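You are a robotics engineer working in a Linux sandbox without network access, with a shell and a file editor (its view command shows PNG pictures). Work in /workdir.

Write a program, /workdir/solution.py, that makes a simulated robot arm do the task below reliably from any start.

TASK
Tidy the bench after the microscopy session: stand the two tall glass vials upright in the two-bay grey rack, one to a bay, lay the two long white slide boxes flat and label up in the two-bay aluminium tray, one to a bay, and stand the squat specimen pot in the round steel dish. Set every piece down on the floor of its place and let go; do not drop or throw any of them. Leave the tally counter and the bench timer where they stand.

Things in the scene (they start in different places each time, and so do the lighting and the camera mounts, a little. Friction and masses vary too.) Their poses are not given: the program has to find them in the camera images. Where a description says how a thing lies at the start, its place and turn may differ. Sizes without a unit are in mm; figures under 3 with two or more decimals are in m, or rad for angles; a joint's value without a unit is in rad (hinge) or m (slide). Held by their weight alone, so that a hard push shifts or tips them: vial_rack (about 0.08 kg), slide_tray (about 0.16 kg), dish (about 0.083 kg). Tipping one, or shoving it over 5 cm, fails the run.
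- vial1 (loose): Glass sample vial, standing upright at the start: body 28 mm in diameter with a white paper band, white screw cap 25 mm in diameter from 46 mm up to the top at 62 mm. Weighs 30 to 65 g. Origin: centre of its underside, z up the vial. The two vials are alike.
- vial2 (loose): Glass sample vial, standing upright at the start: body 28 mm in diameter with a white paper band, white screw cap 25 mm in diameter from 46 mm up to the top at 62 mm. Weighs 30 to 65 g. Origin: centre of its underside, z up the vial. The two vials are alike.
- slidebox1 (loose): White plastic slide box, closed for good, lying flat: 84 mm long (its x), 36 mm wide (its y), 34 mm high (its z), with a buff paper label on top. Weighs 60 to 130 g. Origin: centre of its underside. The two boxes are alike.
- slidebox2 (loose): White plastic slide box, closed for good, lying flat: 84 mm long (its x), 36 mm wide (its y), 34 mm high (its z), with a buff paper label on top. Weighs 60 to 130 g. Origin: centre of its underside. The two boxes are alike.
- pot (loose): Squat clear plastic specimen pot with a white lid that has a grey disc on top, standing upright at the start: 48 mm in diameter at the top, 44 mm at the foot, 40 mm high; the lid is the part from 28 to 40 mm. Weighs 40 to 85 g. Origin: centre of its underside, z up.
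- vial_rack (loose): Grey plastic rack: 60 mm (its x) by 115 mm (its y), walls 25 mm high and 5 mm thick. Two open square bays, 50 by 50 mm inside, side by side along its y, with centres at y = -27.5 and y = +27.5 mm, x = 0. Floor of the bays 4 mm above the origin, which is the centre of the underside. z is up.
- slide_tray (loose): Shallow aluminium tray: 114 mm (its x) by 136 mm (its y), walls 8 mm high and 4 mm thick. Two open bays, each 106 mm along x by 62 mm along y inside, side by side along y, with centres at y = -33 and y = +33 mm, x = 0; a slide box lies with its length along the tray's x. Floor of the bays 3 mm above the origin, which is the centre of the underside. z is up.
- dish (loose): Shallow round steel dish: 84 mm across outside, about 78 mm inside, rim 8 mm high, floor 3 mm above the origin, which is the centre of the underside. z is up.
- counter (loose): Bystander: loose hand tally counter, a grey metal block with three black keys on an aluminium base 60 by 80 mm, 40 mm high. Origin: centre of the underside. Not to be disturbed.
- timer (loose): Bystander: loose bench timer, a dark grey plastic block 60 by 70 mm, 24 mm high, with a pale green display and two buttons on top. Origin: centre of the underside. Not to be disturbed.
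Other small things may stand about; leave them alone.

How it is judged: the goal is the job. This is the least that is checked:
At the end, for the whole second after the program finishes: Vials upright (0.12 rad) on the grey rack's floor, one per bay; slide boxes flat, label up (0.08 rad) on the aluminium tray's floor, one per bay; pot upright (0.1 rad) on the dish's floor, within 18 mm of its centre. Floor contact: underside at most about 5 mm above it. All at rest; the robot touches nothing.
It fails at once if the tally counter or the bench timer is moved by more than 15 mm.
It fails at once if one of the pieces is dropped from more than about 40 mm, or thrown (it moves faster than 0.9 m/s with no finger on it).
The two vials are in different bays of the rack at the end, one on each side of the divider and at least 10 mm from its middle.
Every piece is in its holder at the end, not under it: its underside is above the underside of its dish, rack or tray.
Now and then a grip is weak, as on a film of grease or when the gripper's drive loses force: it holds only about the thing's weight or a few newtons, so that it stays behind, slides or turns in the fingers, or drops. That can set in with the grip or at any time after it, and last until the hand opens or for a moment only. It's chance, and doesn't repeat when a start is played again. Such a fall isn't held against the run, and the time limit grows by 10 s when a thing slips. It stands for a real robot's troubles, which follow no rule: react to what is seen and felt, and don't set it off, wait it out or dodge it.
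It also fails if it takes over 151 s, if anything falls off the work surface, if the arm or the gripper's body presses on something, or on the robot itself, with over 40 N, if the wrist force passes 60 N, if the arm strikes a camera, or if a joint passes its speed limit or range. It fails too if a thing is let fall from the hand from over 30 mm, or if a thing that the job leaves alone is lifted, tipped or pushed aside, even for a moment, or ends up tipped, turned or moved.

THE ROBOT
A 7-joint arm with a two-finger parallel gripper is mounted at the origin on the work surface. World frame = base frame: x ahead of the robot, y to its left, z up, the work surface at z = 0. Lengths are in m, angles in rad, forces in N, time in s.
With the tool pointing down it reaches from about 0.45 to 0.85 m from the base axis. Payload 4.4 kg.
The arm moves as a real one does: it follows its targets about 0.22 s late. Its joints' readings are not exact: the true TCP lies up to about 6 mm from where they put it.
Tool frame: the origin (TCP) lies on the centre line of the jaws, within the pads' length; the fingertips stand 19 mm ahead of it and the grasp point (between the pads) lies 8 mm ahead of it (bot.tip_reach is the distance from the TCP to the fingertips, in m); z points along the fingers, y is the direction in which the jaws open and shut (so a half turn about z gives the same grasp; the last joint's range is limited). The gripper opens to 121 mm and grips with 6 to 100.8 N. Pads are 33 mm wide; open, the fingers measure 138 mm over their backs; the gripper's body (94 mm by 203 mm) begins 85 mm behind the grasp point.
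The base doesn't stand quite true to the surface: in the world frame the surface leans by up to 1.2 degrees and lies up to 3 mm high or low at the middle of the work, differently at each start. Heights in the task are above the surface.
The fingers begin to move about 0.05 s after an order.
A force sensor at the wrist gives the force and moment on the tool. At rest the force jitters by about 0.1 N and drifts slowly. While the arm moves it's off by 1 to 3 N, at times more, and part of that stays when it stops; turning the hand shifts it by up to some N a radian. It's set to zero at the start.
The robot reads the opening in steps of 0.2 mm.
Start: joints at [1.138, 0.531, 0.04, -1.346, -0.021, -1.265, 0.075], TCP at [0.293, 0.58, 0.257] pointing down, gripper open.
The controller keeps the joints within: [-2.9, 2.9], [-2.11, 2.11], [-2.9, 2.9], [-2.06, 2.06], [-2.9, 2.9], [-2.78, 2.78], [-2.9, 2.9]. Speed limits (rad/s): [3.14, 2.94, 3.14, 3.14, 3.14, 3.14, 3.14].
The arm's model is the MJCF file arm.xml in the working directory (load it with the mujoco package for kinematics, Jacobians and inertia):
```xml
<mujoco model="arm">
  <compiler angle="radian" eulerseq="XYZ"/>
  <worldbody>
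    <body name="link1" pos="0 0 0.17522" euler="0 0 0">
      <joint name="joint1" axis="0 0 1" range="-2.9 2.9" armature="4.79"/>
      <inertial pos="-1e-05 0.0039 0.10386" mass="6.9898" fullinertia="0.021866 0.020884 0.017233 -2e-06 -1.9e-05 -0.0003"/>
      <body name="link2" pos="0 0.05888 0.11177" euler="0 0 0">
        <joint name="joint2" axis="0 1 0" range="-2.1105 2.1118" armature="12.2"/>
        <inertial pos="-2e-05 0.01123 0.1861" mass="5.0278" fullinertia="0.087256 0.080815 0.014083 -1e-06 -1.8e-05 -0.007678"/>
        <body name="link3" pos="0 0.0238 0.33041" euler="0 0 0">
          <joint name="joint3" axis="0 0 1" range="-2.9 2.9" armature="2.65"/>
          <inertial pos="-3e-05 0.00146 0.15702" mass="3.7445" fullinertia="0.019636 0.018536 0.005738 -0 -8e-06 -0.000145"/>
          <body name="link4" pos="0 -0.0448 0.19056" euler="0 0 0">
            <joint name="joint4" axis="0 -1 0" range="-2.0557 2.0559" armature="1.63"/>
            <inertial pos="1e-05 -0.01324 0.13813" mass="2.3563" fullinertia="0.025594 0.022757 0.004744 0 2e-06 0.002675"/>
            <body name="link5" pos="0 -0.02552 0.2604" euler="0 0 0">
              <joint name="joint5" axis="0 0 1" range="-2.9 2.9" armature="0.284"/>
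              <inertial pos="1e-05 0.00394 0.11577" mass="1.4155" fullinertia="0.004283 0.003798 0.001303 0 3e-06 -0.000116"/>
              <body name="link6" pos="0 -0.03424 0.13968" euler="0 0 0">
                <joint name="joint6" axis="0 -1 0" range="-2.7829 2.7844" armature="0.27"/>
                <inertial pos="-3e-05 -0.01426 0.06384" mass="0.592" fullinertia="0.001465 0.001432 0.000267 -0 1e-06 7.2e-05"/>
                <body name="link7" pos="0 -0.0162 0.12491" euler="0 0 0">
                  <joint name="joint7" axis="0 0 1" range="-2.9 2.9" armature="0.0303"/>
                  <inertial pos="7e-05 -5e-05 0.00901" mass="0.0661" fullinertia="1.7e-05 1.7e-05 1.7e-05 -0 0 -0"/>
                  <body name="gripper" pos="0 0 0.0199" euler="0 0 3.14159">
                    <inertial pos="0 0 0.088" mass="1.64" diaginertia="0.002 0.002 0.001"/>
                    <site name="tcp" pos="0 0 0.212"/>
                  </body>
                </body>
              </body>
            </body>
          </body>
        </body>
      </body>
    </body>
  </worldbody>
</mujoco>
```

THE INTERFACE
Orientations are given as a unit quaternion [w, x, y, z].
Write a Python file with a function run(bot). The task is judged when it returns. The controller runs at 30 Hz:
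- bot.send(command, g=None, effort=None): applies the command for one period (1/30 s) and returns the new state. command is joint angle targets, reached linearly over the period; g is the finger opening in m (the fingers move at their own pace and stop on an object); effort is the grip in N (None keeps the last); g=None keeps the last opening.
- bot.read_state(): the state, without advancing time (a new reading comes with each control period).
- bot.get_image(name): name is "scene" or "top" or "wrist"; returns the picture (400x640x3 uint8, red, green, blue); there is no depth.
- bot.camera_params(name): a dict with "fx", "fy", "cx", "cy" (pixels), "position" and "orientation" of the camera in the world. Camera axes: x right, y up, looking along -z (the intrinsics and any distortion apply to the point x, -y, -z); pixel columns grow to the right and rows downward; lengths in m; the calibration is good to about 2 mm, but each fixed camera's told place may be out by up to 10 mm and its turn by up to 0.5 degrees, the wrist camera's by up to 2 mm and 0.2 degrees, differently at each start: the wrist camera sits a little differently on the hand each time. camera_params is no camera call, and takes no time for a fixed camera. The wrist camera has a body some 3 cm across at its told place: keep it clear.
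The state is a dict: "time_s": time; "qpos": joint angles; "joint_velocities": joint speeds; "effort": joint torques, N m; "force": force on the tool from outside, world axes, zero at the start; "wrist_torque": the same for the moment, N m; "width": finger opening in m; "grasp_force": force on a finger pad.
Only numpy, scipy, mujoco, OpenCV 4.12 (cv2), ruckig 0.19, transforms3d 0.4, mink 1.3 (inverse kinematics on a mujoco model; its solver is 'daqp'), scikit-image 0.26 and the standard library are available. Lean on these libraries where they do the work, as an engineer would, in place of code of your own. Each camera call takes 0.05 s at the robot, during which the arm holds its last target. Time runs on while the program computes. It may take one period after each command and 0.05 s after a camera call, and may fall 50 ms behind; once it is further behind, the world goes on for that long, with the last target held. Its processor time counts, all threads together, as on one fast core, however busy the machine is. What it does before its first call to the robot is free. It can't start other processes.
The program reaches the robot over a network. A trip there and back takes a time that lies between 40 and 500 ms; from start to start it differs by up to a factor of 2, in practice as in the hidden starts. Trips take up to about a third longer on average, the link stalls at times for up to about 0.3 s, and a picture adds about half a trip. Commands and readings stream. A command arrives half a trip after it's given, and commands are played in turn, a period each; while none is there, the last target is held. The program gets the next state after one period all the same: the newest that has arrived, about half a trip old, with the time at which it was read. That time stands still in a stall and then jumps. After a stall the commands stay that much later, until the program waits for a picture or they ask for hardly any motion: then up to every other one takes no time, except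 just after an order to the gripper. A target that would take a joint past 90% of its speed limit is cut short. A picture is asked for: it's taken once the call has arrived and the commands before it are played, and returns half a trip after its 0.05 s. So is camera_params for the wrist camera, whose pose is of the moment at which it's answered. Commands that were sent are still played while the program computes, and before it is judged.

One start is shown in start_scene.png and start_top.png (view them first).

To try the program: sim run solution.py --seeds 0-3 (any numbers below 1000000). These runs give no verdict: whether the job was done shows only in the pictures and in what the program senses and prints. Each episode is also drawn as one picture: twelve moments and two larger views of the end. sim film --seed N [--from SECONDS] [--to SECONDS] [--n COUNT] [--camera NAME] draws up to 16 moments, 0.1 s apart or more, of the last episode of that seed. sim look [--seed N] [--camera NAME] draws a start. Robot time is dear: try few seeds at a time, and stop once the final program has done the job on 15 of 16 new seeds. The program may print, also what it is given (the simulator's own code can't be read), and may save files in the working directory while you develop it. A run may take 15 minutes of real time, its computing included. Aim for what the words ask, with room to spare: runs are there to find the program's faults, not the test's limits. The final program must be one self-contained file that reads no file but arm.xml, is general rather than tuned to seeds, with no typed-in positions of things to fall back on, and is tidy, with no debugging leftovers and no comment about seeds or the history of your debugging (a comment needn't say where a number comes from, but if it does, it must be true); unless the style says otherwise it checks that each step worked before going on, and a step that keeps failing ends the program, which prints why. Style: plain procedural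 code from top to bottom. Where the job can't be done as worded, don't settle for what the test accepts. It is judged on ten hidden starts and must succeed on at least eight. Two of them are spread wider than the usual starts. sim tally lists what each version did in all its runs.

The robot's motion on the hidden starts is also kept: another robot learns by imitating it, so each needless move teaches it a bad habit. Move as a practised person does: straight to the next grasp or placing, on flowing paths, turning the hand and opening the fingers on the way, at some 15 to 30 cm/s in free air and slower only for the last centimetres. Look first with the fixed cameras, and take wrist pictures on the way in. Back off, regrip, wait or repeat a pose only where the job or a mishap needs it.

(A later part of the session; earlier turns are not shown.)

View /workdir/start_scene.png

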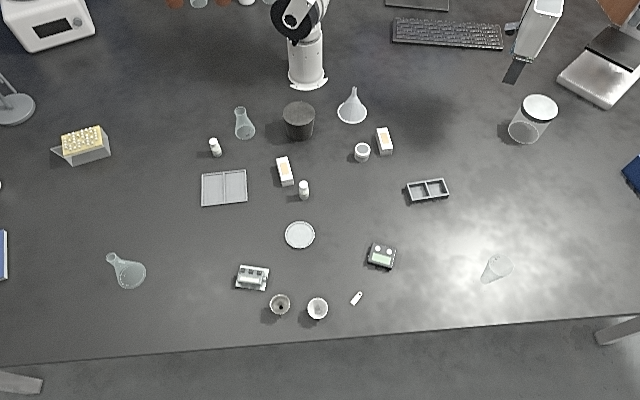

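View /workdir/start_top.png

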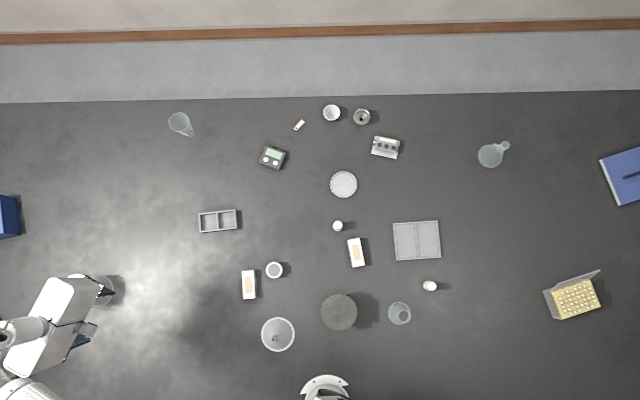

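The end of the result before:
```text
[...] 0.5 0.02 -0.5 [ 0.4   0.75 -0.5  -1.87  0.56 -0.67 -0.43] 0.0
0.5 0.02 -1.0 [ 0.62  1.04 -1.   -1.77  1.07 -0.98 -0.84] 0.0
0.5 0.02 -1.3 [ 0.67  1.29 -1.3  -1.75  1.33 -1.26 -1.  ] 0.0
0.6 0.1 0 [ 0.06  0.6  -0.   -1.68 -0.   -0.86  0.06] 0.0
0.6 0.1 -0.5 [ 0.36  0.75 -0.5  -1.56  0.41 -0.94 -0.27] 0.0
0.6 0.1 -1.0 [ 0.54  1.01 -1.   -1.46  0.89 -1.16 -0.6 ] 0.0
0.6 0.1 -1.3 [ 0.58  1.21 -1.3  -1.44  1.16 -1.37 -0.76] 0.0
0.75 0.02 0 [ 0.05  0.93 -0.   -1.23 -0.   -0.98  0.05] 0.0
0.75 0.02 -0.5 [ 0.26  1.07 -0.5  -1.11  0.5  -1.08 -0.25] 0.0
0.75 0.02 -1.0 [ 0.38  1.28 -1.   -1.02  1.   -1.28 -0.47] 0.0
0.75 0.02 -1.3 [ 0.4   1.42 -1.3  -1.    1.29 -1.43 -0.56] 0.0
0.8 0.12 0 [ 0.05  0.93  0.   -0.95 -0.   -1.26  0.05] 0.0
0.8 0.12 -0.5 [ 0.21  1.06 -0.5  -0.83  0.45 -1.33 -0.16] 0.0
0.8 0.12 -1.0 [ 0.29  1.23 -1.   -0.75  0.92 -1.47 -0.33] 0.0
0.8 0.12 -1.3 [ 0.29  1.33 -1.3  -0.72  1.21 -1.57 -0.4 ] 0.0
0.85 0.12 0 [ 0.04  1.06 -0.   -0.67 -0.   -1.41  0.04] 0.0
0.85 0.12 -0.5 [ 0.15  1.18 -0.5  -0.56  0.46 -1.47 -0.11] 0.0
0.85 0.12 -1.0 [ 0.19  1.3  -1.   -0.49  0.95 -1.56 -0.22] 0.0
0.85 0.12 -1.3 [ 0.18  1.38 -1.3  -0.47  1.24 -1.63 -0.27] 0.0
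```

```bash
cd /workdir; cat > solution.py <<'E'
"""Tidy the bench: vials into the rack, slide boxes into the tray, the pot into the dish.

The fixed cameras find every thing by its outline. A wrist picture on the way in to each grasp
and each placing sharpens the poses and the plane of the bench. Pieces are set down by touch.
"""
from functools import lru_cache
from types import SimpleNamespace

import cv2
import mink
import mujoco
import numpy as np
import ruckig
from scipy.interpolate import CubicHermiteSpline
from scipy.spatial import cKDTree
from transforms3d.euler import euler2mat
from transforms3d.quaternions import quat2mat

cv2.setNumThreads(1)

DT = 1 / 30
SPEED = 0.28            # m/s in free air
NEAR_SPEED = 0.16       # m/s on the way down to a grasp or a placing
TOUCH_SPEED = 0.014     # m/s while feeling for the floor
TOUCH_FORCE = 2.0       # N
GRIP = 20.0             # N
GRASP_AHEAD = 0.008     # from the TCP to the grasp point
TIP = 0.011             # from the grasp point to the fingertips
FINGER = 0.010          # thickness of a finger
LOOK_HEIGHT = 0.100     # of the grasp point above the bench, for the picture before a grasp

# Grids on which outlines are matched: (cells along x and y, size of a cell).
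BENCH_GRID = ((256, 480), 0.003)
BENCH_CORNER = np.array([0.12, -0.72])
LOCAL_GRID = ((96, 96), 0.0025)


# ---------------------------------------------------------------- shapes

def circle(diameter, sign=1, y=0):
    """Outline rows (x, y, nx, ny) from sizes in mm; n points to the brighter side (+1: inside)."""
    a = np.linspace(0, 2 * np.pi, int(np.pi * diameter / 2), endpoint=False)
    n = np.c_[np.cos(a), np.sin(a)]
    return np.c_[(n * diameter / 2 + (0, y)) / 1000, -sign * n]


def rectangle(lx, ly, sign=1, x=0, y=0):
    rows = []
    for nx, ny, across, length in ((1, 0, lx, ly), (-1, 0, lx, ly), (0, 1, ly, lx), (0, -1, ly, lx)):
        for s in np.linspace(2 - length / 2, length / 2 - 2, int(length / 2)):
            rows.append([(nx * across / 2 + ny * s + x) / 1000, (ny * across / 2 + nx * s + y) / 1000,
                         -sign * nx, -sign * ny])
    return np.array(rows)


def shape(height, turns, rim, *marks):
    """A thing seen from above: the rim of its top, the marks on it, and how many turns to try."""
    return SimpleNamespace(height=height, rim=rim[:, :2], edges=np.vstack((rim,) + marks),
                           yaws=np.arange(turns) * np.pi / turns,
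                           radius=np.linalg.norm(rim[:, :2], axis=1).max())


SHAPES = {
    'tray': shape(0.008, 36, rectangle(114, 136)),
    'rack': shape(0.025, 30, rectangle(60, 115), rectangle(50, 50, -1, y=27.5), rectangle(50, 50, -1, y=-27.5)),
    'dish': shape(0.008, 1, circle(84)),
    'box': shape(0.034, 24, rectangle(84, 36), rectangle(46, 22, -1)),
    'pot': shape(0.040, 1, circle(48), circle(37.3, -1)),
    'vial': shape(0.062, 1, circle(25)),
}
COUNTS = {'tray': 1, 'rack': 1, 'dish': 1, 'box': 2, 'pot': 1, 'vial': 2}

# Per piece: its holder, the bays along the holder's y, the height of their floor,
# the height of the grasp point on the piece, and the piece's width.
JOBS = {
    'vial': SimpleNamespace(holder='rack', bays=(-0.0275, 0.0275), floor=0.004, grasp=0.042, width=0.028),
    'box': SimpleNamespace(holder='tray', bays=(-0.033, 0.033), floor=0.003, grasp=0.022, width=0.036),
    'pot': SimpleNamespace(holder='dish', bays=(0.0,), floor=0.003, grasp=0.026, width=0.048),
}

MODEL = mujoco.MjModel.from_xml_path('arm.xml')
DATA = mujoco.MjData(MODEL)
IK = mink.Configuration(MODEL)
IK_HAND = mink.FrameTask('tcp', 'site', position_cost=1.0, orientation_cost=0.3)
IK_ELBOW = mink.PostureTask(MODEL, cost=[0, 0, 0.02, 0, 0, 0, 0])
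IK_LIMITS = [mink.ConfigurationLimit(MODEL, min_distance_from_limits=0.03)]

# arm.pose is the commanded (x, y, z of the grasp point, yaw, pitch, elbow swivel);
# arm.plan holds its increments for the periods to come.
arm = SimpleNamespace()
bench = SimpleNamespace()


class Abort(Exception):
    """The job cannot go on."""


def turn(angle):
    return np.array([[np.cos(angle), -np.sin(angle)], [np.sin(angle), np.cos(angle)]])


def wrap(angle, period):
    return (angle + period / 2) % period - period / 2


# ---------------------------------------------------------------- motion

def hand_rotation(yaw, pitch):
    return euler2mat(np.pi, pitch, yaw)


def hand_frame(qpos):
    """Grasp point and rotation of the hand."""
    DATA.qpos[:] = qpos
    mujoco.mj_kinematics(MODEL, DATA)
    rotation = DATA.site_xmat[0].reshape(3, 3).copy()
    return DATA.site_xpos[0] + GRASP_AHEAD * rotation[:, 2], rotation


def solve_joints(configuration, pose, rounds):
    rotation = hand_rotation(pose[3], pose[4])
    IK_HAND.set_target(mink.SE3.from_rotation_and_translation(
        mink.SO3.from_matrix(rotation), pose[:3] - GRASP_AHEAD * rotation[:, 2]))
    IK_ELBOW.set_target(np.array([0, 0, pose[5], 0, 0, 0, 0]))
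    for _ in range(rounds):
        velocity = mink.solve_ik(configuration, [IK_HAND, IK_ELBOW], 1.0, 'daqp', 1e-6, limits=IK_LIMITS)
        configuration.integrate_inplace(velocity, 1.0)
    return configuration.q


def profile(length, speed, end_speed=0.0):
    """Share of a jerk-limited move that is done after each period."""
    if length < 1e-5:
        return np.ones(1)
    move = ruckig.InputParameter(1)
    move.target_position, move.target_velocity = [length], [end_speed]
    move.max_velocity, move.max_acceleration, move.max_jerk = [speed], [0.8], [7.0]
    trajectory = ruckig.Trajectory(1)
    ruckig.Ruckig(1).calculate(move, trajectory)
    times = np.linspace(0, trajectory.duration, int(np.ceil(trajectory.duration / DT)) + 1)[1:]
    return np.array([trajectory.at_time(t)[0][0] for t in times]) / length


def straight(delta, speed, end_speed=0.0):
    """Offsets from the present pose, period by period, along a straight move."""
    length = max(np.linalg.norm(delta[:3]), 0.17 * abs(delta[3]), 0.35 * abs(delta[4]), 0.25 * abs(delta[5]))
    return np.outer(profile(length, speed, end_speed), delta)


def vertical(dz, speed, end_speed=0.0):
    return straight(np.array([0, 0, dz, 0, 0, 0]), speed, end_speed)


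def add_move(offsets, start=0):
    """Lay a move over the plan; moves that overlap blend into one path."""
    missing = start + len(offsets) - len(arm.plan)
    arm.plan = np.vstack([arm.plan, np.zeros((max(missing, 0), 6))])
    arm.plan[start:start + len(offsets)] += np.diff(offsets, axis=0, prepend=0)


def step():
    if len(arm.plan):
        arm.pose, arm.plan = arm.pose + arm.plan[0], arm.plan[1:]
    arm.state = arm.bot.send(solve_joints(IK, arm.pose, 2), arm.opening, GRIP)


def grip_lost():
    return arm.held_width is not None and arm.state['width'] < arm.held_width - 0.008


def play():
    """Run the plan to its end; False if the piece in the hand is lost on the way."""
    while len(arm.plan):
        step()
        if grip_lost():
            return False
    return True


def wait_until(condition, seconds):
    for _ in range(int(seconds / DT)):
        if condition():
            return True
        step()
    return condition()


def travel(goal, hang, reach, ignore=None, opening=None):
    """Plan one blended rise, crossing and sinking to the goal pose, clear of what is on the bench.

    The hand and its load hang this far below the grasp point and reach this far to the sides.
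    """
    start = arm.pose
    across = straight((goal - start) * [1, 1, 0, 1, 1, 1], SPEED)
    path = start[:2] + across[:, :2]
    radius = np.linalg.norm(path, axis=1)
    inner = min(np.linalg.norm(start[:2]), np.linalg.norm(goal[:2]), 0.50)
    gone = np.linalg.norm(across[:, :2], axis=1)
    share = gone / max(gone[-1], 1e-6)
    bow = max(inner - radius.min(), 0) * 4 * share * (1 - share)
    path = path * (1 + bow / radius)[:, None]
    across[:, :2] = path - start[:2]

    points = obstacles(ignore)
    tree = cKDTree(points[:, :2])
    tops = np.array([points[near, 2].max(initial=0) for near in tree.query_ball_point(path, reach + 0.012)])
    needed = bench_z(path) + hang + np.maximum(tops + 0.008, np.minimum(gone, 0.03))
    cruise = max(needed.max() + 0.008, goal[2], start[2])
    needed[(gone < 0.002) & (np.abs(across[:, 3:5]).sum(axis=1) < 0.03)] = -1

    rise = vertical(cruise - start[2], SPEED)
    heights = np.r_[start[2] + rise[:, 2], np.full(len(across), cruise)]
    leave = next(k for k in range(len(rise) + 1) if (heights[k:k + len(across)] >= needed).all())
    sink = vertical(goal[2] - cruise, NEAR_SPEED)
    heights = np.r_[np.full(len(across), cruise), cruise + sink[:, 2]]
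    overlap = next((k for k in range(min(len(sink), len(across)), 0, -1)
                    if (heights[k:k + len(across)] >= needed).all()), 0)
    add_move(rise)
    add_move(across, leave)
    add_move(sink, leave + len(across) - overlap)
    if opening is not None:
        for _ in range(leave + 3):
            step()
        arm.opening = opening
    return play()


# ---------------------------------------------------------------- pictures

def project(view, points):
    c = (points - view.position) @ view.rotation
    return np.stack([view.cx - view.fx * c[..., 0] / c[..., 2], view.cy + view.fy * c[..., 1] / c[..., 2]], -1)


def make_view(image, params, position, rotation):
    """The blue channel shows the buff label best; clear marks the pixels that show the bench."""
    clear = np.zeros(image.shape[:2], np.uint8)
    clear[4:-4, 4:-4] = 1
    return SimpleNamespace(blue=image[..., 2].astype(np.float32), clear=clear, position=position,
                           rotation=rotation, **{k: params[k] for k in ('fx', 'fy', 'cx', 'cy')})


def fixed_view(name):
    params = arm.bot.camera_params(name)
    return make_view(arm.bot.get_image(name), params, params['position'], quat2mat(params['orientation']))


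def blot_out(view, points):
    cv2.fillConvexPoly(view.clear, cv2.convexHull(project(view, points).astype(np.int32)), 0)


def wrist_view():
    """A wrist picture with the pose at which it was taken; retaken if a stall leaves that in doubt."""
    while True:
        before = arm.bot.read_state()
        image = arm.bot.get_image('wrist')
        after = arm.state = arm.bot.read_state()
        span = after['time_s'] - before['time_s']
        moved = np.linalg.norm(hand_frame(after['qpos'])[0] - hand_frame(before['qpos'])[0])
        if 0.06 < span < 0.2 or moved < 0.002:
            break
    qpos = after['qpos']
    if span > 0.06:
        joints = CubicHermiteSpline([0, span], [before['qpos'], after['qpos']],
                                    [before['joint_velocities'], after['joint_velocities']])
        qpos = joints((span - 0.05) * 2 / 3)
    point, rotation = hand_frame(qpos)
    view = make_view(image, arm.lens, point + rotation @ arm.camera_offset, rotation @ arm.camera_turn)
    view.hand, view.hand_rotation = point, rotation
    view.clear[254:] = 0    # the gripper's body
    for side in (-1, 1):
        finger = [[x, side * (after['width'] / 2 + y), z] for x in (-0.019, 0.019)
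                  for y, z in ((-0.002, 0.014), (0.011, 0.014), (-0.002, -0.07), (0.028, -0.07))]
        blot_out(view, point + np.array(finger) @ rotation.T)
    return view


def slopes(view, z, corner, grid):
    """Brightness gradient (x, y) of the picture laid onto the level plane at z."""
    size, cell = grid
    lens = np.array([[view.fx, 0, -view.cx], [0, -view.fy, -view.cy], [0, 0, -1]])
    warp = lens @ view.rotation.T @ np.c_[[0, cell, 0], [cell, 0, 0], np.r_[corner, z] - view.position]
    flat = cv2.warpPerspective(view.blue, warp, size[::-1], flags=cv2.INTER_LINEAR | cv2.WARP_INVERSE_MAP)
    clear = cv2.warpPerspective(view.clear, warp, size[::-1], flags=cv2.INTER_NEAREST | cv2.WARP_INVERSE_MAP)
    return cv2.Sobel(flat, -1, 0, 1, scale=1 / 8) * clear, cv2.Sobel(flat, -1, 1, 0, scale=1 / 8) * clear


@lru_cache(maxsize=None)
def templates(name, grid):
    """Spectra of a shape's edge normals, for each of its turns."""
    size, cell = grid
    edges, spectra = SHAPES[name].edges, []
    for yaw in SHAPES[name].yaws:
        i, j = np.rint(edges[:, :2] @ turn(yaw).T / cell).astype(int).T
        normals = np.zeros(size + (2,), np.float32)
        np.add.at(normals, (i, j), edges[:, 2:] @ turn(yaw).T / len(edges))
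        spectra.append([cv2.dft(normals[..., axis].copy()) for axis in (0, 1)])
    return spectra


def match(view, name, base_z, corner, grid):
    """How well (0 to 1) the shape's edges fit at each turn and cell."""
    gx, gy = slopes(view, base_z + SHAPES[name].height, corner, grid)
    strength = np.sqrt(gx * gx + gy * gy + 12 ** 2)
    fx, fy = cv2.dft(gx / strength), cv2.dft(gy / strength)
    return np.array([cv2.idft(cv2.mulSpectrums(fx, tx, 0, conjB=True) + cv2.mulSpectrums(fy, ty, 0, conjB=True),
                              flags=cv2.DFT_SCALE | cv2.DFT_REAL_OUTPUT) for tx, ty in templates(name, grid)])


def outline(name, pose, points=None):
    """Points of a shape's top (its rim by default) in the world; pose is (x, y, z of the underside, yaw)."""
    points = SHAPES[name].rim if points is None else points
    return np.c_[points @ turn(pose[3]).T + pose[:2], np.full(len(points), pose[2] + SHAPES[name].height)]


def fit_edges(view, name, pose, z_spread):
    """Pull a shape onto the picture's edges; returns the pose and the shares seen and matched."""
    edges, pose, z_prior = SHAPES[name].edges, pose.copy(), pose[2]
    prior = np.array([1e3, 1e3, 2 / z_spread ** 2, 10])
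    rows = np.arange(len(edges))
    for reach in (4, 3, 2):
        pixels = project(view, outline(name, pose, edges[:, :2]))
        normals = project(view, outline(name, pose, edges[:, :2] + 1e-4 * edges[:, 2:])) - pixels
        normals /= np.linalg.norm(normals, axis=1)[:, None]
        along = np.arange(-reach - 1, reach + 1.1, 0.5)
        probes = (pixels[:, None] + along[:, None] * normals[:, None]).astype(np.float32)
        seen = cv2.remap(view.clear, probes, None, cv2.INTER_NEAREST).all(axis=1)
        values = cv2.remap(view.blue, probes, None, cv2.INTER_LINEAR)
        rises = values[:, 2:] - values[:, :-2]
        k = rises[:, 1:-1].argmax(axis=1) + 1
        left, peak, right = rises[rows, k - 1], rises[rows, k], rises[rows, k + 1]
        found = seen & (peak > 3) & (peak >= left) & (peak >= right)
        offsets = along[k + 1] + 0.25 * (left - right) / np.minimum(left - 2 * peak + right, -1e-6)
        jacobian = np.stack([((project(view, outline(name, pose + nudge, edges[:, :2])) - pixels) * normals)
                             .sum(axis=1) / 1e-5 for nudge in 1e-5 * np.eye(4)], axis=1)
        change = np.zeros(4)
        for _ in range(4):
            weights = found * np.minimum(peak / 15, 1) / (1 + ((offsets - jacobian @ change) / (0.2 * reach)) ** 2)
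            change = np.linalg.solve(jacobian.T @ (weights[:, None] * jacobian) + np.diag(prior),
                                     jacobian.T @ (weights * offsets) + prior * [0, 0, z_prior - pose[2], 0])
        pose += change
    matched = found & (np.abs(offsets - jacobian @ change) < 0.9)
    return pose, seen.mean(), matched.sum() / max(seen.sum(), 1)


def locate(view, name, guess, slack, z_spread):
    """Pose of a shape within slack of the guess in a wrist picture, or None."""
    size, cell = LOCAL_GRID
    corner = guess[:2] - cell * np.array(size) / 2
    distance = cell * np.hypot(*(np.indices(size) - size[0] / 2))
    scores = match(view, name, guess[2], corner, LOCAL_GRID) - (distance > slack) - 2 * distance
    k, i, j = np.unravel_index(scores.argmax(), scores.shape)
    pose = np.r_[corner + cell * np.array([i, j]), guess[2], guess[3] + wrap(SHAPES[name].yaws[k] - guess[3], np.pi)]
    pose, seen, matched = fit_edges(view, name, pose, z_spread)
    print('      locate', name, np.round((pose - guess) * 1e3, 1), '%.2f %.2f' % (seen, matched))  # DEBUG
    return pose if seen > 0.2 and matched > 0.65 else None


# ---------------------------------------------------------------- the bench

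def bench_z(xy):
    return bench.plane[0] + (xy - [0.55, 0]) @ bench.plane[1:]


def add_bench_height(point):
    """Refit the plane of the bench with one more point on it."""
    bench.heights.append([1, point[0] - 0.55, point[1], point[2]])
    rows = np.array(bench.heights) / 0.002
    prior = np.diag(1 / np.array([0.006, 0.012, 0.012]) ** 2)
    bench.plane = np.linalg.solve(rows[:, :3].T @ rows[:, :3] + prior, rows[:, :3].T @ rows[:, 3])


def obstacles(ignore=None):
    """Rows (x, y, height above the bench) along the rims of things and of the clutter."""
    rows = [np.c_[bench.clutter, np.full(len(bench.clutter), 0.04)]]
    for thing in bench.things:
        if thing is not ignore:
            rows.append(outline(thing.name, thing.pose * [1, 1, 0, 1]) + [0, 0, 0.004 * (thing.bay is not None)])
    return np.vstack(rows)


def survey():
    """Find all things, and the clutter around them, with the two fixed cameras."""
    top, scene = fixed_view('top'), fixed_view('scene')
    size, cell = BENCH_GRID
    cells = BENCH_CORNER + cell * np.moveaxis(np.indices(size), 0, -1)
    radius = np.linalg.norm(cells, axis=-1)
    free = (radius > 0.36) & (radius < 0.88)
    disagreement = np.ones((23, 23), np.uint8)
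    for name, count in COUNTS.items():
        turns = [match(view, name, 0, BENCH_CORNER, BENCH_GRID) for view in (top, scene)]
        own = [scores.max(axis=0) for scores in turns]
        both = np.array([1.1 * own[0] + 0.9 * cv2.dilate(own[1], disagreement),
                         own[1] + 0.8 * cv2.dilate(own[0], disagreement)]) / 2
        for _ in range(count):
            camera, i, j = np.unravel_index((both * free * (np.array(own) > 0.45)).argmax(), both.shape)
            if both[camera, i, j] < 0.5:
                raise Abort(f'the fixed cameras do not show every {name}')
            pose = np.r_[cells[i, j], 0, wrap(SHAPES[name].yaws[turns[camera][:, i, j].argmax()], np.pi)]
            bench.things.append(SimpleNamespace(name=name, pose=pose, seen=False, bay=None, tries=0))
            print('survey', name, np.round(pose, 3), camera, '%.2f' % both[camera, i, j])  # DEBUG
            taken = np.zeros(size, np.uint8)
            rim = np.rint((outline(name, pose)[:, :2] - BENCH_CORNER) / cell).astype(np.int32)
            cv2.fillConvexPoly(taken, cv2.convexHull(rim[:, ::-1].copy()), 1)
            free &= cv2.dilate(taken, np.ones((11, 11), np.uint8)) == 0

    edges = cells[::2, ::2][cv2.dilate(np.hypot(*slopes(top, 0.04, BENCH_CORNER, BENCH_GRID)),
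                                       np.ones((2, 2), np.uint8))[::2, ::2] > 12]
    known = cKDTree(np.vstack([outline(t.name, t.pose, SHAPES[t.name].edges[:, :2])[:, :2] for t in bench.things]))
    middles = cKDTree([t.pose[:2] for t in bench.things if t.name in ('tray', 'dish')])
    edges = edges[(middles.query(edges)[0] > 0.05) & (np.linalg.norm(edges, axis=1) < 0.9)]
    distance = known.query(edges)[0]
    bench.clutter, bench.tall = edges[distance > 0.025], edges[distance > 0.055]


def update_things(view, target, held=None):
    """Sharpen the target, and whatever else shows for the first time; False if the target is not there."""
    for thing in bench.things:
        if thing is held or (thing.seen and thing is not target):
            continue
        thing.pose[2] = bench_z(thing.pose[:2])
        rim = project(view, outline(thing.name, thing.pose)).astype(np.float32)
        if thing is not target and cv2.remap(view.clear, rim[None], None, cv2.INTER_NEAREST).mean() < 0.75:
            continue
        small = thing.name in ('vial', 'pot')
        pose = locate(view, thing.name, thing.pose, 0.03, 0.002 if small and bench.heights else 0.01)
        if pose is None:
            if thing is target:
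                return False
            continue
        if not thing.seen and (thing is target or not small):
            shift = (pose[:2] - thing.pose[:2]) / (2 if bench.heights else 1)
            bench.clutter, bench.tall = bench.clutter + shift, bench.tall + shift
            for other in bench.things:
                if not other.seen:
                    other.pose[:2] += shift
        thing.pose, thing.seen = pose, True
        if thing.name != 'vial':
            add_bench_height(pose[:3])
    return True


# ---------------------------------------------------------------- choosing the next piece

def holder_of(piece):
    return next(thing for thing in bench.things if thing.name == JOBS[piece.name].holder)


def bay_centre(piece, bay):
    holder = holder_of(piece).pose
    return holder[:2] + turn(holder[3]) @ [0, bay]


def finger_room(points, xy, yaws, width, tip_height):
    """For each yaw, the free gap beside a piece into which the fingers must go."""
    near = points[(np.linalg.norm(points[:, :2] - xy, axis=1) < 0.1) & (points[:, 2] > tip_height - 0.004), :2] - xy
    local = np.abs(np.array([near @ turn(yaw) for yaw in yaws]))
    sideways = np.maximum(local[..., 0] - 0.020, 0)
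    return (local[..., 1] - width / 2 + 5 * sideways).min(axis=1, initial=0.04)


def yaw_costs(points, xy, yaws, width, height):
    """Cost, like metres of travel, of cramped fingers, tall clutter by the hand and the last joint's range."""
    room = finger_room(points, xy, yaws, width, height - TIP)
    near = bench.tall[np.linalg.norm(bench.tall - xy, axis=1) < 0.16] - xy
    local = np.abs(np.array([near @ turn(yaw) for yaw in yaws]))
    body_room = (local - [0.047, 0.102]).max(axis=2).min(axis=1, initial=0.03)
    last_joint = np.abs(np.arctan2(xy[1], xy[0]) - yaws + 0.7 * arm.swivel)
    return (30 * np.maximum(0.032 - room, 0) + 300 * np.maximum(0.019 - room, 0)
            + 10 * np.clip(0.03 - body_room, 0, 0.06) + 1000 * (last_joint > 2.4))


def best_grasp(piece):
    """The cheapest way to take a piece to a free bay."""
    job, points, options = JOBS[piece.name], obstacles(piece), []
    used = [thing.bay for thing in bench.things if thing.name == piece.name]
    if piece.name == 'box':
        grips = [(job.width, 0, 0), (0.084, np.pi / 2, 0.6)]
        steps = np.arange(-2, 3) * np.pi
    else:
        grips = [(job.width, 0, 0)]
        steps = np.arange(-18, 19) * np.pi / 12
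    for width, quarter, extra in grips:
        picks = wrap(piece.pose[3], np.pi) + quarter + steps
        places = wrap(holder_of(piece).pose[3], np.pi) + quarter + steps
        pick_costs = yaw_costs(points, piece.pose[:2], picks, width, job.grasp) + 0.08 * np.abs(picks - arm.pose[3])
        for bay in (bay for bay in job.bays if bay not in used):
            centre = bay_centre(piece, bay)
            costs = (pick_costs[:, None] + yaw_costs(points, centre, places, width, job.grasp + job.floor)
                     + 0.08 * np.abs(picks[:, None] - places) + extra + 0.2 * np.linalg.norm(centre - piece.pose[:2]))
            i, j = np.unravel_index(costs.argmin(), costs.shape)
            options.append(SimpleNamespace(piece=piece, bay=bay, width=width, pick_yaw=picks[i], place_yaw=places[j],
                                           cost=costs[i, j] + np.linalg.norm(piece.pose[:2] - arm.pose[:2])))
    return min(options, key=lambda option: option.cost)


# ---------------------------------------------------------------- picking and placing

def pose_at(xy, z, yaw, pitch=0.0):
    return np.array([xy[0], xy[1], z, yaw, pitch, arm.swivel])


def opening_for(plan):
    """Jaw opening that shares the free gap between the piece and its neighbours."""
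    piece = plan.piece
    room = finger_room(obstacles(piece), piece.pose[:2], [plan.pick_yaw], plan.width, JOBS[piece.name].grasp - TIP)[0]
    return plan.width + np.clip(room - FINGER, 0.010, 0.022)


def pick(plan):
    piece, job = plan.piece, JOBS[plan.piece.name]
    xy, yaw_before = piece.pose[:2].copy(), piece.pose[3]
    travel(pose_at(xy, bench_z(xy) + LOOK_HEIGHT, plan.pick_yaw), TIP, 0.04, opening=opening_for(plan))
    if not update_things(wrist_view(), piece):
        return f'the {piece.name} is not where it was'
    if piece.name == 'box':
        plan.pick_yaw += wrap(piece.pose[3] - yaw_before, np.pi)
    arm.opening = opening_for(plan)
    goal = pose_at(piece.pose[:2], piece.pose[2] + job.grasp, plan.pick_yaw)
    aim = straight((goal - arm.pose) * [1, 1, 0, 1, 1, 1], SPEED)
    add_move(aim)
    add_move(vertical(goal[2] - arm.pose[2], NEAR_SPEED), max(len(aim) - 9, 0))
    play()
    wait_until(lambda: np.linalg.norm(hand_frame(arm.state['qpos'])[0] - goal[:3]) < 0.006, 1.0)
    arm.opening = 0.0
    wait_until(lambda: arm.state['grasp_force'] > 0.6 * GRIP or arm.state['width'] < plan.width - 0.008, 0.8)
    print('   grip', arm.state['time_s'], arm.state['width'], arm.state['grasp_force'])  # DEBUG
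    if abs(arm.state['width'] - plan.width) > 0.005:
        return f'the fingers did not close on the {piece.name}'
    arm.held_width = plan.width
    return None


def place(plan):
    piece, job, holder = plan.piece, JOBS[plan.piece.name], holder_of(plan.piece)
    xy, yaw_before = bay_centre(piece, plan.bay), holder.pose[3]
    reach = max(SHAPES[piece.name].radius, plan.width / 2 + 0.015)
    above = bench_z(xy) + job.grasp + max(SHAPES[holder.name].height + 0.025, 0.045)
    if not travel(pose_at(xy, above, plan.place_yaw), job.grasp, reach, ignore=piece):
        return f'the {piece.name} slipped out of the fingers'

    view = wrist_view()
    hand_yaw = np.arctan2(view.hand_rotation[1, 0], view.hand_rotation[0, 0])
    nominal = np.r_[view.hand - [0, 0, job.grasp], hand_yaw + piece.pose[3] - plan.pick_yaw]
    in_hand = locate(view, piece.name, nominal, 0.015, 0.01)
    rim = outline(piece.name, nominal, 1.15 * SHAPES[piece.name].rim)
    blot_out(view, np.vstack([rim, rim - [0, 0, SHAPES[piece.name].height]]))
    if not update_things(view, holder, held=piece):
        print('holder not seen')  # DEBUG
    yaw = plan.place_yaw + (wrap(holder.pose[3] - yaw_before, np.pi) if piece.name == 'box' else 0)
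    floor = holder.pose[2] + job.floor
    goal = pose_at(bay_centre(piece, plan.bay), floor + job.grasp + 0.004, yaw)
    add_move(straight((goal - arm.pose) * [1, 1, 0, 1, 1, 1], SPEED))
    add_move(vertical(goal[2] - arm.pose[2], NEAR_SPEED, TOUCH_SPEED))
    play()
    forces = []
    while arm.pose[2] > floor + job.grasp - 0.012:
        add_move(np.array([[0, 0, -TOUCH_SPEED * DT, 0, 0, 0]]))
        step()
        z = hand_frame(arm.state['qpos'])[0][2]
        forces.append(arm.state['force'][2])
        print('      %.3f z %.1f cmd %.1f' % (arm.state['time_s'], (z - floor - job.grasp) * 1e3, (arm.pose[2] - floor - job.grasp) * 1e3), np.round(arm.state['force'], 1), '%.1f' % arm.state['grasp_force'])  # DEBUG
        if forces[-1] > np.median(forces) + TOUCH_FORCE:
            break
    arm.held_width, arm.opening = None, plan.width + 0.014
    step()
    piece.pose = np.r_[arm.pose[:2], floor, piece.pose[3] + yaw - plan.pick_yaw]
    piece.bay = plan.bay
    locate(wrist_view(), piece.name, piece.pose, 0.015, 0.01)
    wait_until(lambda: arm.state['width'] > plan.width + 0.005, 1.0)
    return None


def start_up(bot):
    for name in SHAPES:
        templates(name, BENCH_GRID)
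        templates(name, LOCAL_GRID)
    arm.bot = bot
    arm.lens = bot.camera_params('wrist')
    arm.state = bot.read_state()
    point, rotation = hand_frame(arm.state['qpos'])
    arm.camera_offset = rotation.T @ (arm.lens['position'] - point)
    arm.camera_turn = rotation.T @ quat2mat(arm.lens['orientation'])
    arm.pose = np.r_[point, np.arctan2(rotation[1, 0], rotation[0, 0]), 0, arm.state['qpos'][2]]
    arm.plan, arm.opening, arm.held_width = np.zeros((0, 6)), None, None
    IK.update(arm.state['qpos'])
    bench.things, bench.heights, bench.plane = [], [], np.zeros(3)


def tidy():
    survey()
    nearest = min(np.linalg.norm(thing.pose[:2]) for thing in bench.things)
    arm.swivel = np.interp(nearest, [0.39, 0.41, 0.44, 0.47, 0.52], [-1.5, -1.25, -0.85, -0.5, 0])
    while waiting := [thing for thing in bench.things if thing.name in JOBS and thing.bay is None]:
        plan = min((best_grasp(piece) for piece in waiting), key=lambda option: option.cost)
        print(arm.state['time_s'], plan.piece.name, 'w %.3f yaw %.2f %.2f cost %.2f' % (plan.width, plan.pick_yaw, plan.place_yaw, plan.cost))  # DEBUG
        trouble = pick(plan) or place(plan)
        if trouble:
            for _ in range(30): step()  # DEBUG
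            wrist_view(); fixed_view('top'); fixed_view('scene')  # DEBUG
            raise Abort(trouble)
    add_move(vertical(0.07, NEAR_SPEED))
    play()


def run(bot):
    start_up(bot)
    try:
        tidy()
    except Abort as reason:
        print('Stopped:', reason)
E
cat > wrap.txt <<'E'


_run = run
def run(bot):
    import pickle, traceback
    log = []
    class B:
        tip_reach = 0.019
        def send(s, q, g=None, e=None):
            st = bot.send(q, g, e); log.append(('send', np.array(q), g, st, arm.pose.copy())); return st
        def read_state(s):
            st = bot.read_state(); log.append(('state', st)); return st
        def get_image(s, n):
            im = bot.get_image(n); log.append(('img', n, im)); return im
        def camera_params(s, n):
            p = bot.camera_params(n); log.append(('par', n, p)); return p
    global wrist_view
    wv = wrist_view
    def wrist_view(*a):
        v = wv(*a); log.append(('view', dict(vars(v), blue=None, clear=v.clear.copy()))); return v
    try:
        _run(B())
    except Exception:
        print(traceback.format_exc())
    key = '%d' % (bot.camera_params('top')['position'][0] * 1e6)
    print('KEY', key)
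    pickle.dump(log, open('data/r_%s.pkl' % key, 'wb'))
E
cat > go.sh <<'E'
#!/bin/bash
cat solution.py $2 wrap.txt > dbg.py
sim run dbg.py --seeds $1 > out.txt
python - <<'P'
import re,os
s=None
for l in open('out.txt'):
    m=re.match(r'seed (\d+):',l)
    if m: s=m[1]
    m=re.search(r'KEY (\d+)',l)
    if m: os.replace('data/r_%s.pkl'%m[1],'data/run%s.pkl'%s)
P
cat out.txt
E
chmod +x go.sh; ./go.sh 0
```

```text
seed 0: ran (36.56 s, 0.23 s of it while the program computed)
  peaks (forces smoothed over 0.04 s; joint_speed as a share of its limit): {'wrist_N': 22.17, 'joint_speed': 0.52}
  printed:
    survey tray [ 0.564 -0.267  0.     0.087] 0 0.90
    survey rack [ 0.555  0.405  0.    -0.105] 0 0.70
    survey dish [0.705 0.129 0.    0.   ] 0 0.94
    survey box [ 0.432 -0.222  0.    -0.785] 0 0.89
    survey box [ 0.558 -0.126  0.    -0.785] 0 0.89
    survey pot [0.294 0.33  0.    0.   ] 0 0.91
    survey vial [0.402 0.168 0.    0.   ] 0 0.95
    survey vial [0.582 0.126 0.    0.   ] 0 0.93
    0.0417 pot w 0.048 yaw 1.31 1.05 cost 0.44
          locate rack [-10.2  -2.   12.8  16.3] 0.86 0.97
          locate pot [  3.1  -1.8   0.2 124.2] 0.78 0.88
       grip 3.325 0.04758 20.494826107897097
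          locate pot [ -0.6  -2.4  -2.2 192.4] 0.29 0.92
          locate dish [  1.9   2.3   1.7 196.3] 0.50 1.00
          6.508 z 18.9 cmd 3.5 [-0.8 -0.1 -0.8] 20.0
          6.542 z 15.7 cmd 3.1 [-0.4 -0.3 -1. ] 20.0
          6.575 z 12.8 cmd 2.6 [-0.4  0.  -1.1] 20.0
          6.608 z 10.5 cmd 2.1 [-0.2  0.1 -1.3] 20.0
          6.633 z 9.0 cmd 1.7 [-0.2  0.2 -1.1] 20.0
          6.675 z 7.1 cmd 1.2 [-0.1  0.2 -0.8] 20.0
          6.700 z 6.3 cmd 0.7 [ 0.4  0.3 -0.7] 20.0
          6.733 z 5.4 cmd 0.3 [ 0.   0.1 -0.7] 20.0
          6.775 z 4.6 cmd -0.2 [-0.2  0.1 -0.7] 20.0
          6.808 z 4.0 cmd -0.7 [-0.1  0.  -0.6] 20.0
          6.833 z 3.6 cmd -1.1 [-0.2  0.2 -0.4] 20.0
          6.867 z 3.2 cmd -1.6 [-0.2  0.4 -0.4] 20.0
          6.908 z 2.6 cmd -2.1 [-0.3  0.4 -0.2] 20.0
          6.933 z 2.2 cmd -2.5 [-0.1  0.4 -0.2] 20.0
          6.967 z 1.6 cmd -3.0 [-0.3  0.2 -0.3] 20.0
          7.008 z 1.3 cmd -3.5 [-2.7  1.5 17.2] 20.0
          locate pot [ -0.3  -2.5  -0.9 161.1] 0.38 0.88
    7.2167 vial w 0.028 yaw 1.05 0.96 cost 0.18
          locate vial [   0.4    2.1   -0.  -100.5] 0.87 0.94
       grip 9.7417 0.026901 20.001294798894378
          locate vial [  6.2   8.3   0.5 211.5] 0.46 0.28
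          locate rack [ 1.4 -3.5  2.2 22.6] 0.73 0.99
          11.992 z 21.0 cmd 3.5 [ 0.3 -0.1 -0.9] 20.0
          12.025 z 17.3 cmd 3.1 [ 0.1 -0.5 -1.4] 20.0
          12.058 z 14.0 cmd 2.6 [ 0.1  0.4 -1.7] 20.0
          12.100 z 10.7 cmd 2.1 [ 0.  -0.  -1.6] 20.0
          12.133 z 8.6 cmd 1.7 [ 0.1  0.  -1.5] 20.0
          12.167 z 7.0 cmd 1.2 [ 0.  -0.  -1.5] 20.0
          12.192 z 6.1 cmd 0.7 [ 0.1 -0.1 -1.2] 20.0
          12.233 z 5.0 cmd 0.3 [ 0.1  0.2 -0.7] 20.0
          12.267 z 4.4 cmd -0.2 [-0.2  0.2 -0.8] 20.0
          12.292 z 4.0 cmd -0.7 [-0.1  0.3 -0.7] 20.0
          12.333 z 3.3 cmd -1.1 [ 0.1  0.5 -0.2] 20.0
          12.367 z 2.9 cmd -1.6 [ 0.   0.4 -0.5] 20.0
          12.392 z 2.5 cmd -2.1 [-0.2  0.3 -0.4] 20.0
          12.433 z 2.1 cmd -2.5 [-1.3 -0.2 12.6] 20.0
          locate vial [  5.    9.8   0.8 217.7] 0.59 0.39
    12.65 vial w 0.028 yaw 0.79 0.72 cost 0.33
          locate vial [ 2.9 -0.4 -0.5  7.1] 1.00 0.79
       grip 15.675 0.027084 21.841583478153552
          locate vial [-7.9 -6.7  0.  58.1] 0.23 0.22
          locate rack [-0.9  3.6  6.6 -6.6] 0.29 0.85
          18.325 z 19.8 cmd 3.5 [ 0.6 -0.1 -0.2] 20.0
          18.358 z 16.4 cmd 3.1 [ 0.3 -0.1 -0.2] 20.0
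          18.375 z 14.8 cmd 2.6 [ 0.5  0.2 -0.4] 20.0
          18.375 z 14.8 cmd 2.1 [ 0.5  0.2 -0.4] 20.0
          18.375 z 14.8 cmd 1.7 [ 0.5  0.2 -0.4] 20.0
          18.483 z 7.4 cmd 1.2 [ 0.4 -0.3 -1.2] 20.0
          18.517 z 6.2 cmd 0.7 [ 0.2 -0.1 -0.8] 20.0
          18.558 z 5.1 cmd 0.3 [-0.  -0.  -0.3] 20.0
          18.583 z 4.7 cmd -0.2 [ 0.3  0.  -0.4] 20.0
          18.617 z 4.3 cmd -0.7 [ 0.2  0.1 -0.4] 20.0
          18.650 z 4.0 cmd -1.1 [ 0.3  0.2 -0.6] 20.0
          18.692 z 3.7 cmd -1.6 [ 0.2  0.1 -0.3] 20.0
          18.717 z 3.4 cmd -2.1 [ 0.2  0.  -0.2] 20.0
          18.750 z 3.1 cmd -2.5 [ 0.2 -0.  -0.2] 20.0
          18.792 z 2.6 cmd -3.0 [ 0.4  0.  -0.2] 20.0
          18.825 z 2.1 cmd -3.5 [ 0.2  0.3 -0.4] 20.0
          18.850 z 1.8 cmd -3.9 [ 0.3  0.1 -0.4] 20.0
          18.892 z 1.1 cmd -4.4 [ 0.6 -0.1 -0.2] 20.0
          18.925 z 0.6 cmd -4.9 [ 0.6 -0.2 -0.3] 20.0
          18.950 z 0.2 cmd -5.3 [ 0.6 -0.1 -0.5] 20.0
          18.992 z -0.4 cmd -5.8 [ 0.4 -0.4 -0.5] 20.0
          19.025 z -1.0 cmd -6.3 [ 0.4 -0.3 -0.5] 20.0
          19.058 z -1.5 cmd -6.7 [ 0.4 -0.3 -0.3] 20.0
          19.083 z -1.8 cmd -7.2 [ 0.3 -0.2 -0.5] 20.0
          19.117 z -2.3 cmd -7.7 [ 0.4 -0.1 -0.1] 20.0
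          19.158 z -2.9 cmd -8.1 [ 0.3 -0.1 -0.3] 20.0
          19.183 z -3.3 cmd -8.6 [ 0.1 -0.1 -0.2] 20.0
          19.225 z -3.9 cmd -9.1 [ 0.4  0.1 -0.1] 20.0
          19.258 z -4.4 cmd -9.5 [ 0.2  0.1 -0.4] 20.0
          19.283 z -4.7 cmd -10.0 [0.1 0.3 0.6] 20.0
          19.317 z -4.9 cmd -10.5 [-1.2  0.3 11.6] 20.0
          locate vial [   9.4    5.7   -0.5 -191.7] 0.64 0.68
    19.75 box w 0.036 yaw -0.79 0.09 cost 0.77
          locate tray [5.3 2.9 1.5 2.5] 0.93 1.00
          locate box [-0.9  0.9 -0.2 43.6] 0.90 1.00
       grip 24.3417 0.035868 20.00977724790573
          locate box [-0.3 -1.2 -3.  11.2] 0.36 0.99
          locate tray [ 0.1 -2.   1.8 -1.5] 0.55 1.00
          26.750 z 18.9 cmd 3.5 [ 0.8 -1.1 -1.5] 20.0
          26.783 z 15.6 cmd 3.1 [ 0.5 -1.1 -1.6] 20.0
          26.808 z 13.4 cmd 2.6 [ 0.4 -0.8 -1.9] 20.0
          26.842 z 10.9 cmd 2.1 [-0.2 -0.7 -1.7] 20.0
          26.875 z 8.8 cmd 1.7 [ 0.3 -0.6 -1.7] 20.0
          26.908 z 7.2 cmd 1.2 [ 0.5 -0.2 -1.8] 20.0
          26.917 z 6.9 cmd 0.7 [ 0.6 -0.4 -1.7] 20.0
          26.917 z 6.9 cmd 0.3 [ 0.6 -0.4 -1.7] 20.0
          26.917 z 6.9 cmd -0.2 [ 0.6 -0.4 -1.7] 20.0
          26.917 z 6.9 cmd -0.7 [ 0.6 -0.4 -1.7] 20.0
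          26.917 z 6.9 cmd -1.1 [ 0.6 -0.4 -1.7] 20.0
          26.917 z 6.9 cmd -1.6 [ 0.6 -0.4 -1.7] 20.0
          27.142 z 2.7 cmd -2.1 [ 0.9 -0.6 -1.2] 20.0
          27.175 z 2.4 cmd -2.5 [ 0.9 -0.4 -1. ] 20.0
          27.208 z 2.1 cmd -3.0 [ 0.6 -0.4 -1.1] 20.0
          27.242 z 1.9 cmd -3.5 [ 0.8 -0.2 -1. ] 20.0
          27.275 z 1.8 cmd -3.9 [ 1.  -0.4 -1. ] 20.0
          27.317 z 1.6 cmd -4.4 [ 1.  -0.3 -1. ] 20.0
          27.350 z 1.3 cmd -4.9 [ 1.  -0.5 -1.1] 20.0
          27.383 z 1.0 cmd -5.3 [ 0.8 -0.5 -0.5] 20.0
          27.408 z 0.7 cmd -5.8 [ 0.7 -0.4  0.4] 20.0
          27.450 z 0.3 cmd -6.3 [ 0.9 -0.4  2.3] 20.0
          locate box [-0.1 -1.1 -1.5  1. ] 0.48 1.00
    27.95 box w 0.036 yaw -0.79 0.09 cost 0.37
          locate box [ 2.5 -2.9 -0.6 15.7] 0.90 1.00
       grip 31.2 0.035868 20.089689195156097
          locate box [ 0.  -1.1 -0.7  1.2] 0.32 0.89
          locate tray [ 0.4 -0.8  2.3  5. ] 0.56 1.00
          33.450 z 19.9 cmd 3.5 [ 0.7 -0.  -0.8] 20.0
          33.492 z 15.6 cmd 3.1 [ 0.7  0.  -1.2] 20.0
          33.517 z 13.3 cmd 2.6 [ 0.3 -0.5 -1.3] 20.0
          33.550 z 10.7 cmd 2.1 [ 0.6 -0.7 -1.5] 20.0
          33.583 z 8.6 cmd 1.7 [ 0.7 -0.6 -1.5] 20.0
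          33.617 z 7.1 cmd 1.2 [ 1.  -0.2 -1.5] 20.0
          33.650 z 5.9 cmd 0.7 [ 1.1 -0.5 -1.1] 20.0
          33.692 z 4.9 cmd 0.3 [ 0.8 -0.3 -1. ] 20.0
          33.717 z 4.4 cmd -0.2 [ 1.  -0.4 -0.9] 20.0
          33.758 z 3.7 cmd -0.7 [ 0.9 -0.4 -0.9] 20.0
          33.792 z 3.2 cmd -1.1 [ 1.  -0.6 -0.4] 20.0
          33.817 z 2.9 cmd -1.6 [ 1.2 -0.5 -0.4] 20.0
          33.850 z 2.4 cmd -2.1 [ 1.  -0.8 -0.4] 20.0
          33.892 z 1.8 cmd -2.5 [ 0.8 -0.8 -0.2] 20.0
          33.925 z 1.3 cmd -3.0 [ 0.9 -0.6 -0.2] 20.0
          33.958 z 0.8 cmd -3.5 [ 0.8 -0.7 -0.3] 20.0
          33.992 z 0.3 cmd -3.9 [ 0.9 -0.8 -0.6] 20.0
          34.025 z -0.2 cmd -4.4 [ 0.6 -0.8 -0.4] 20.0
          34.050 z -0.6 cmd -4.9 [ 0.8 -0.6 -0.5] 20.0
          34.083 z -1.1 cmd -5.3 [-0.1 -0.1  3.9] 20.0
          locate box [-0.1 -1.3 -3.4  9.9] 0.41 0.99
    KEY 378379
seed 0 drawn, picture: /workdir/pics/film_28_0.png
1 run
```

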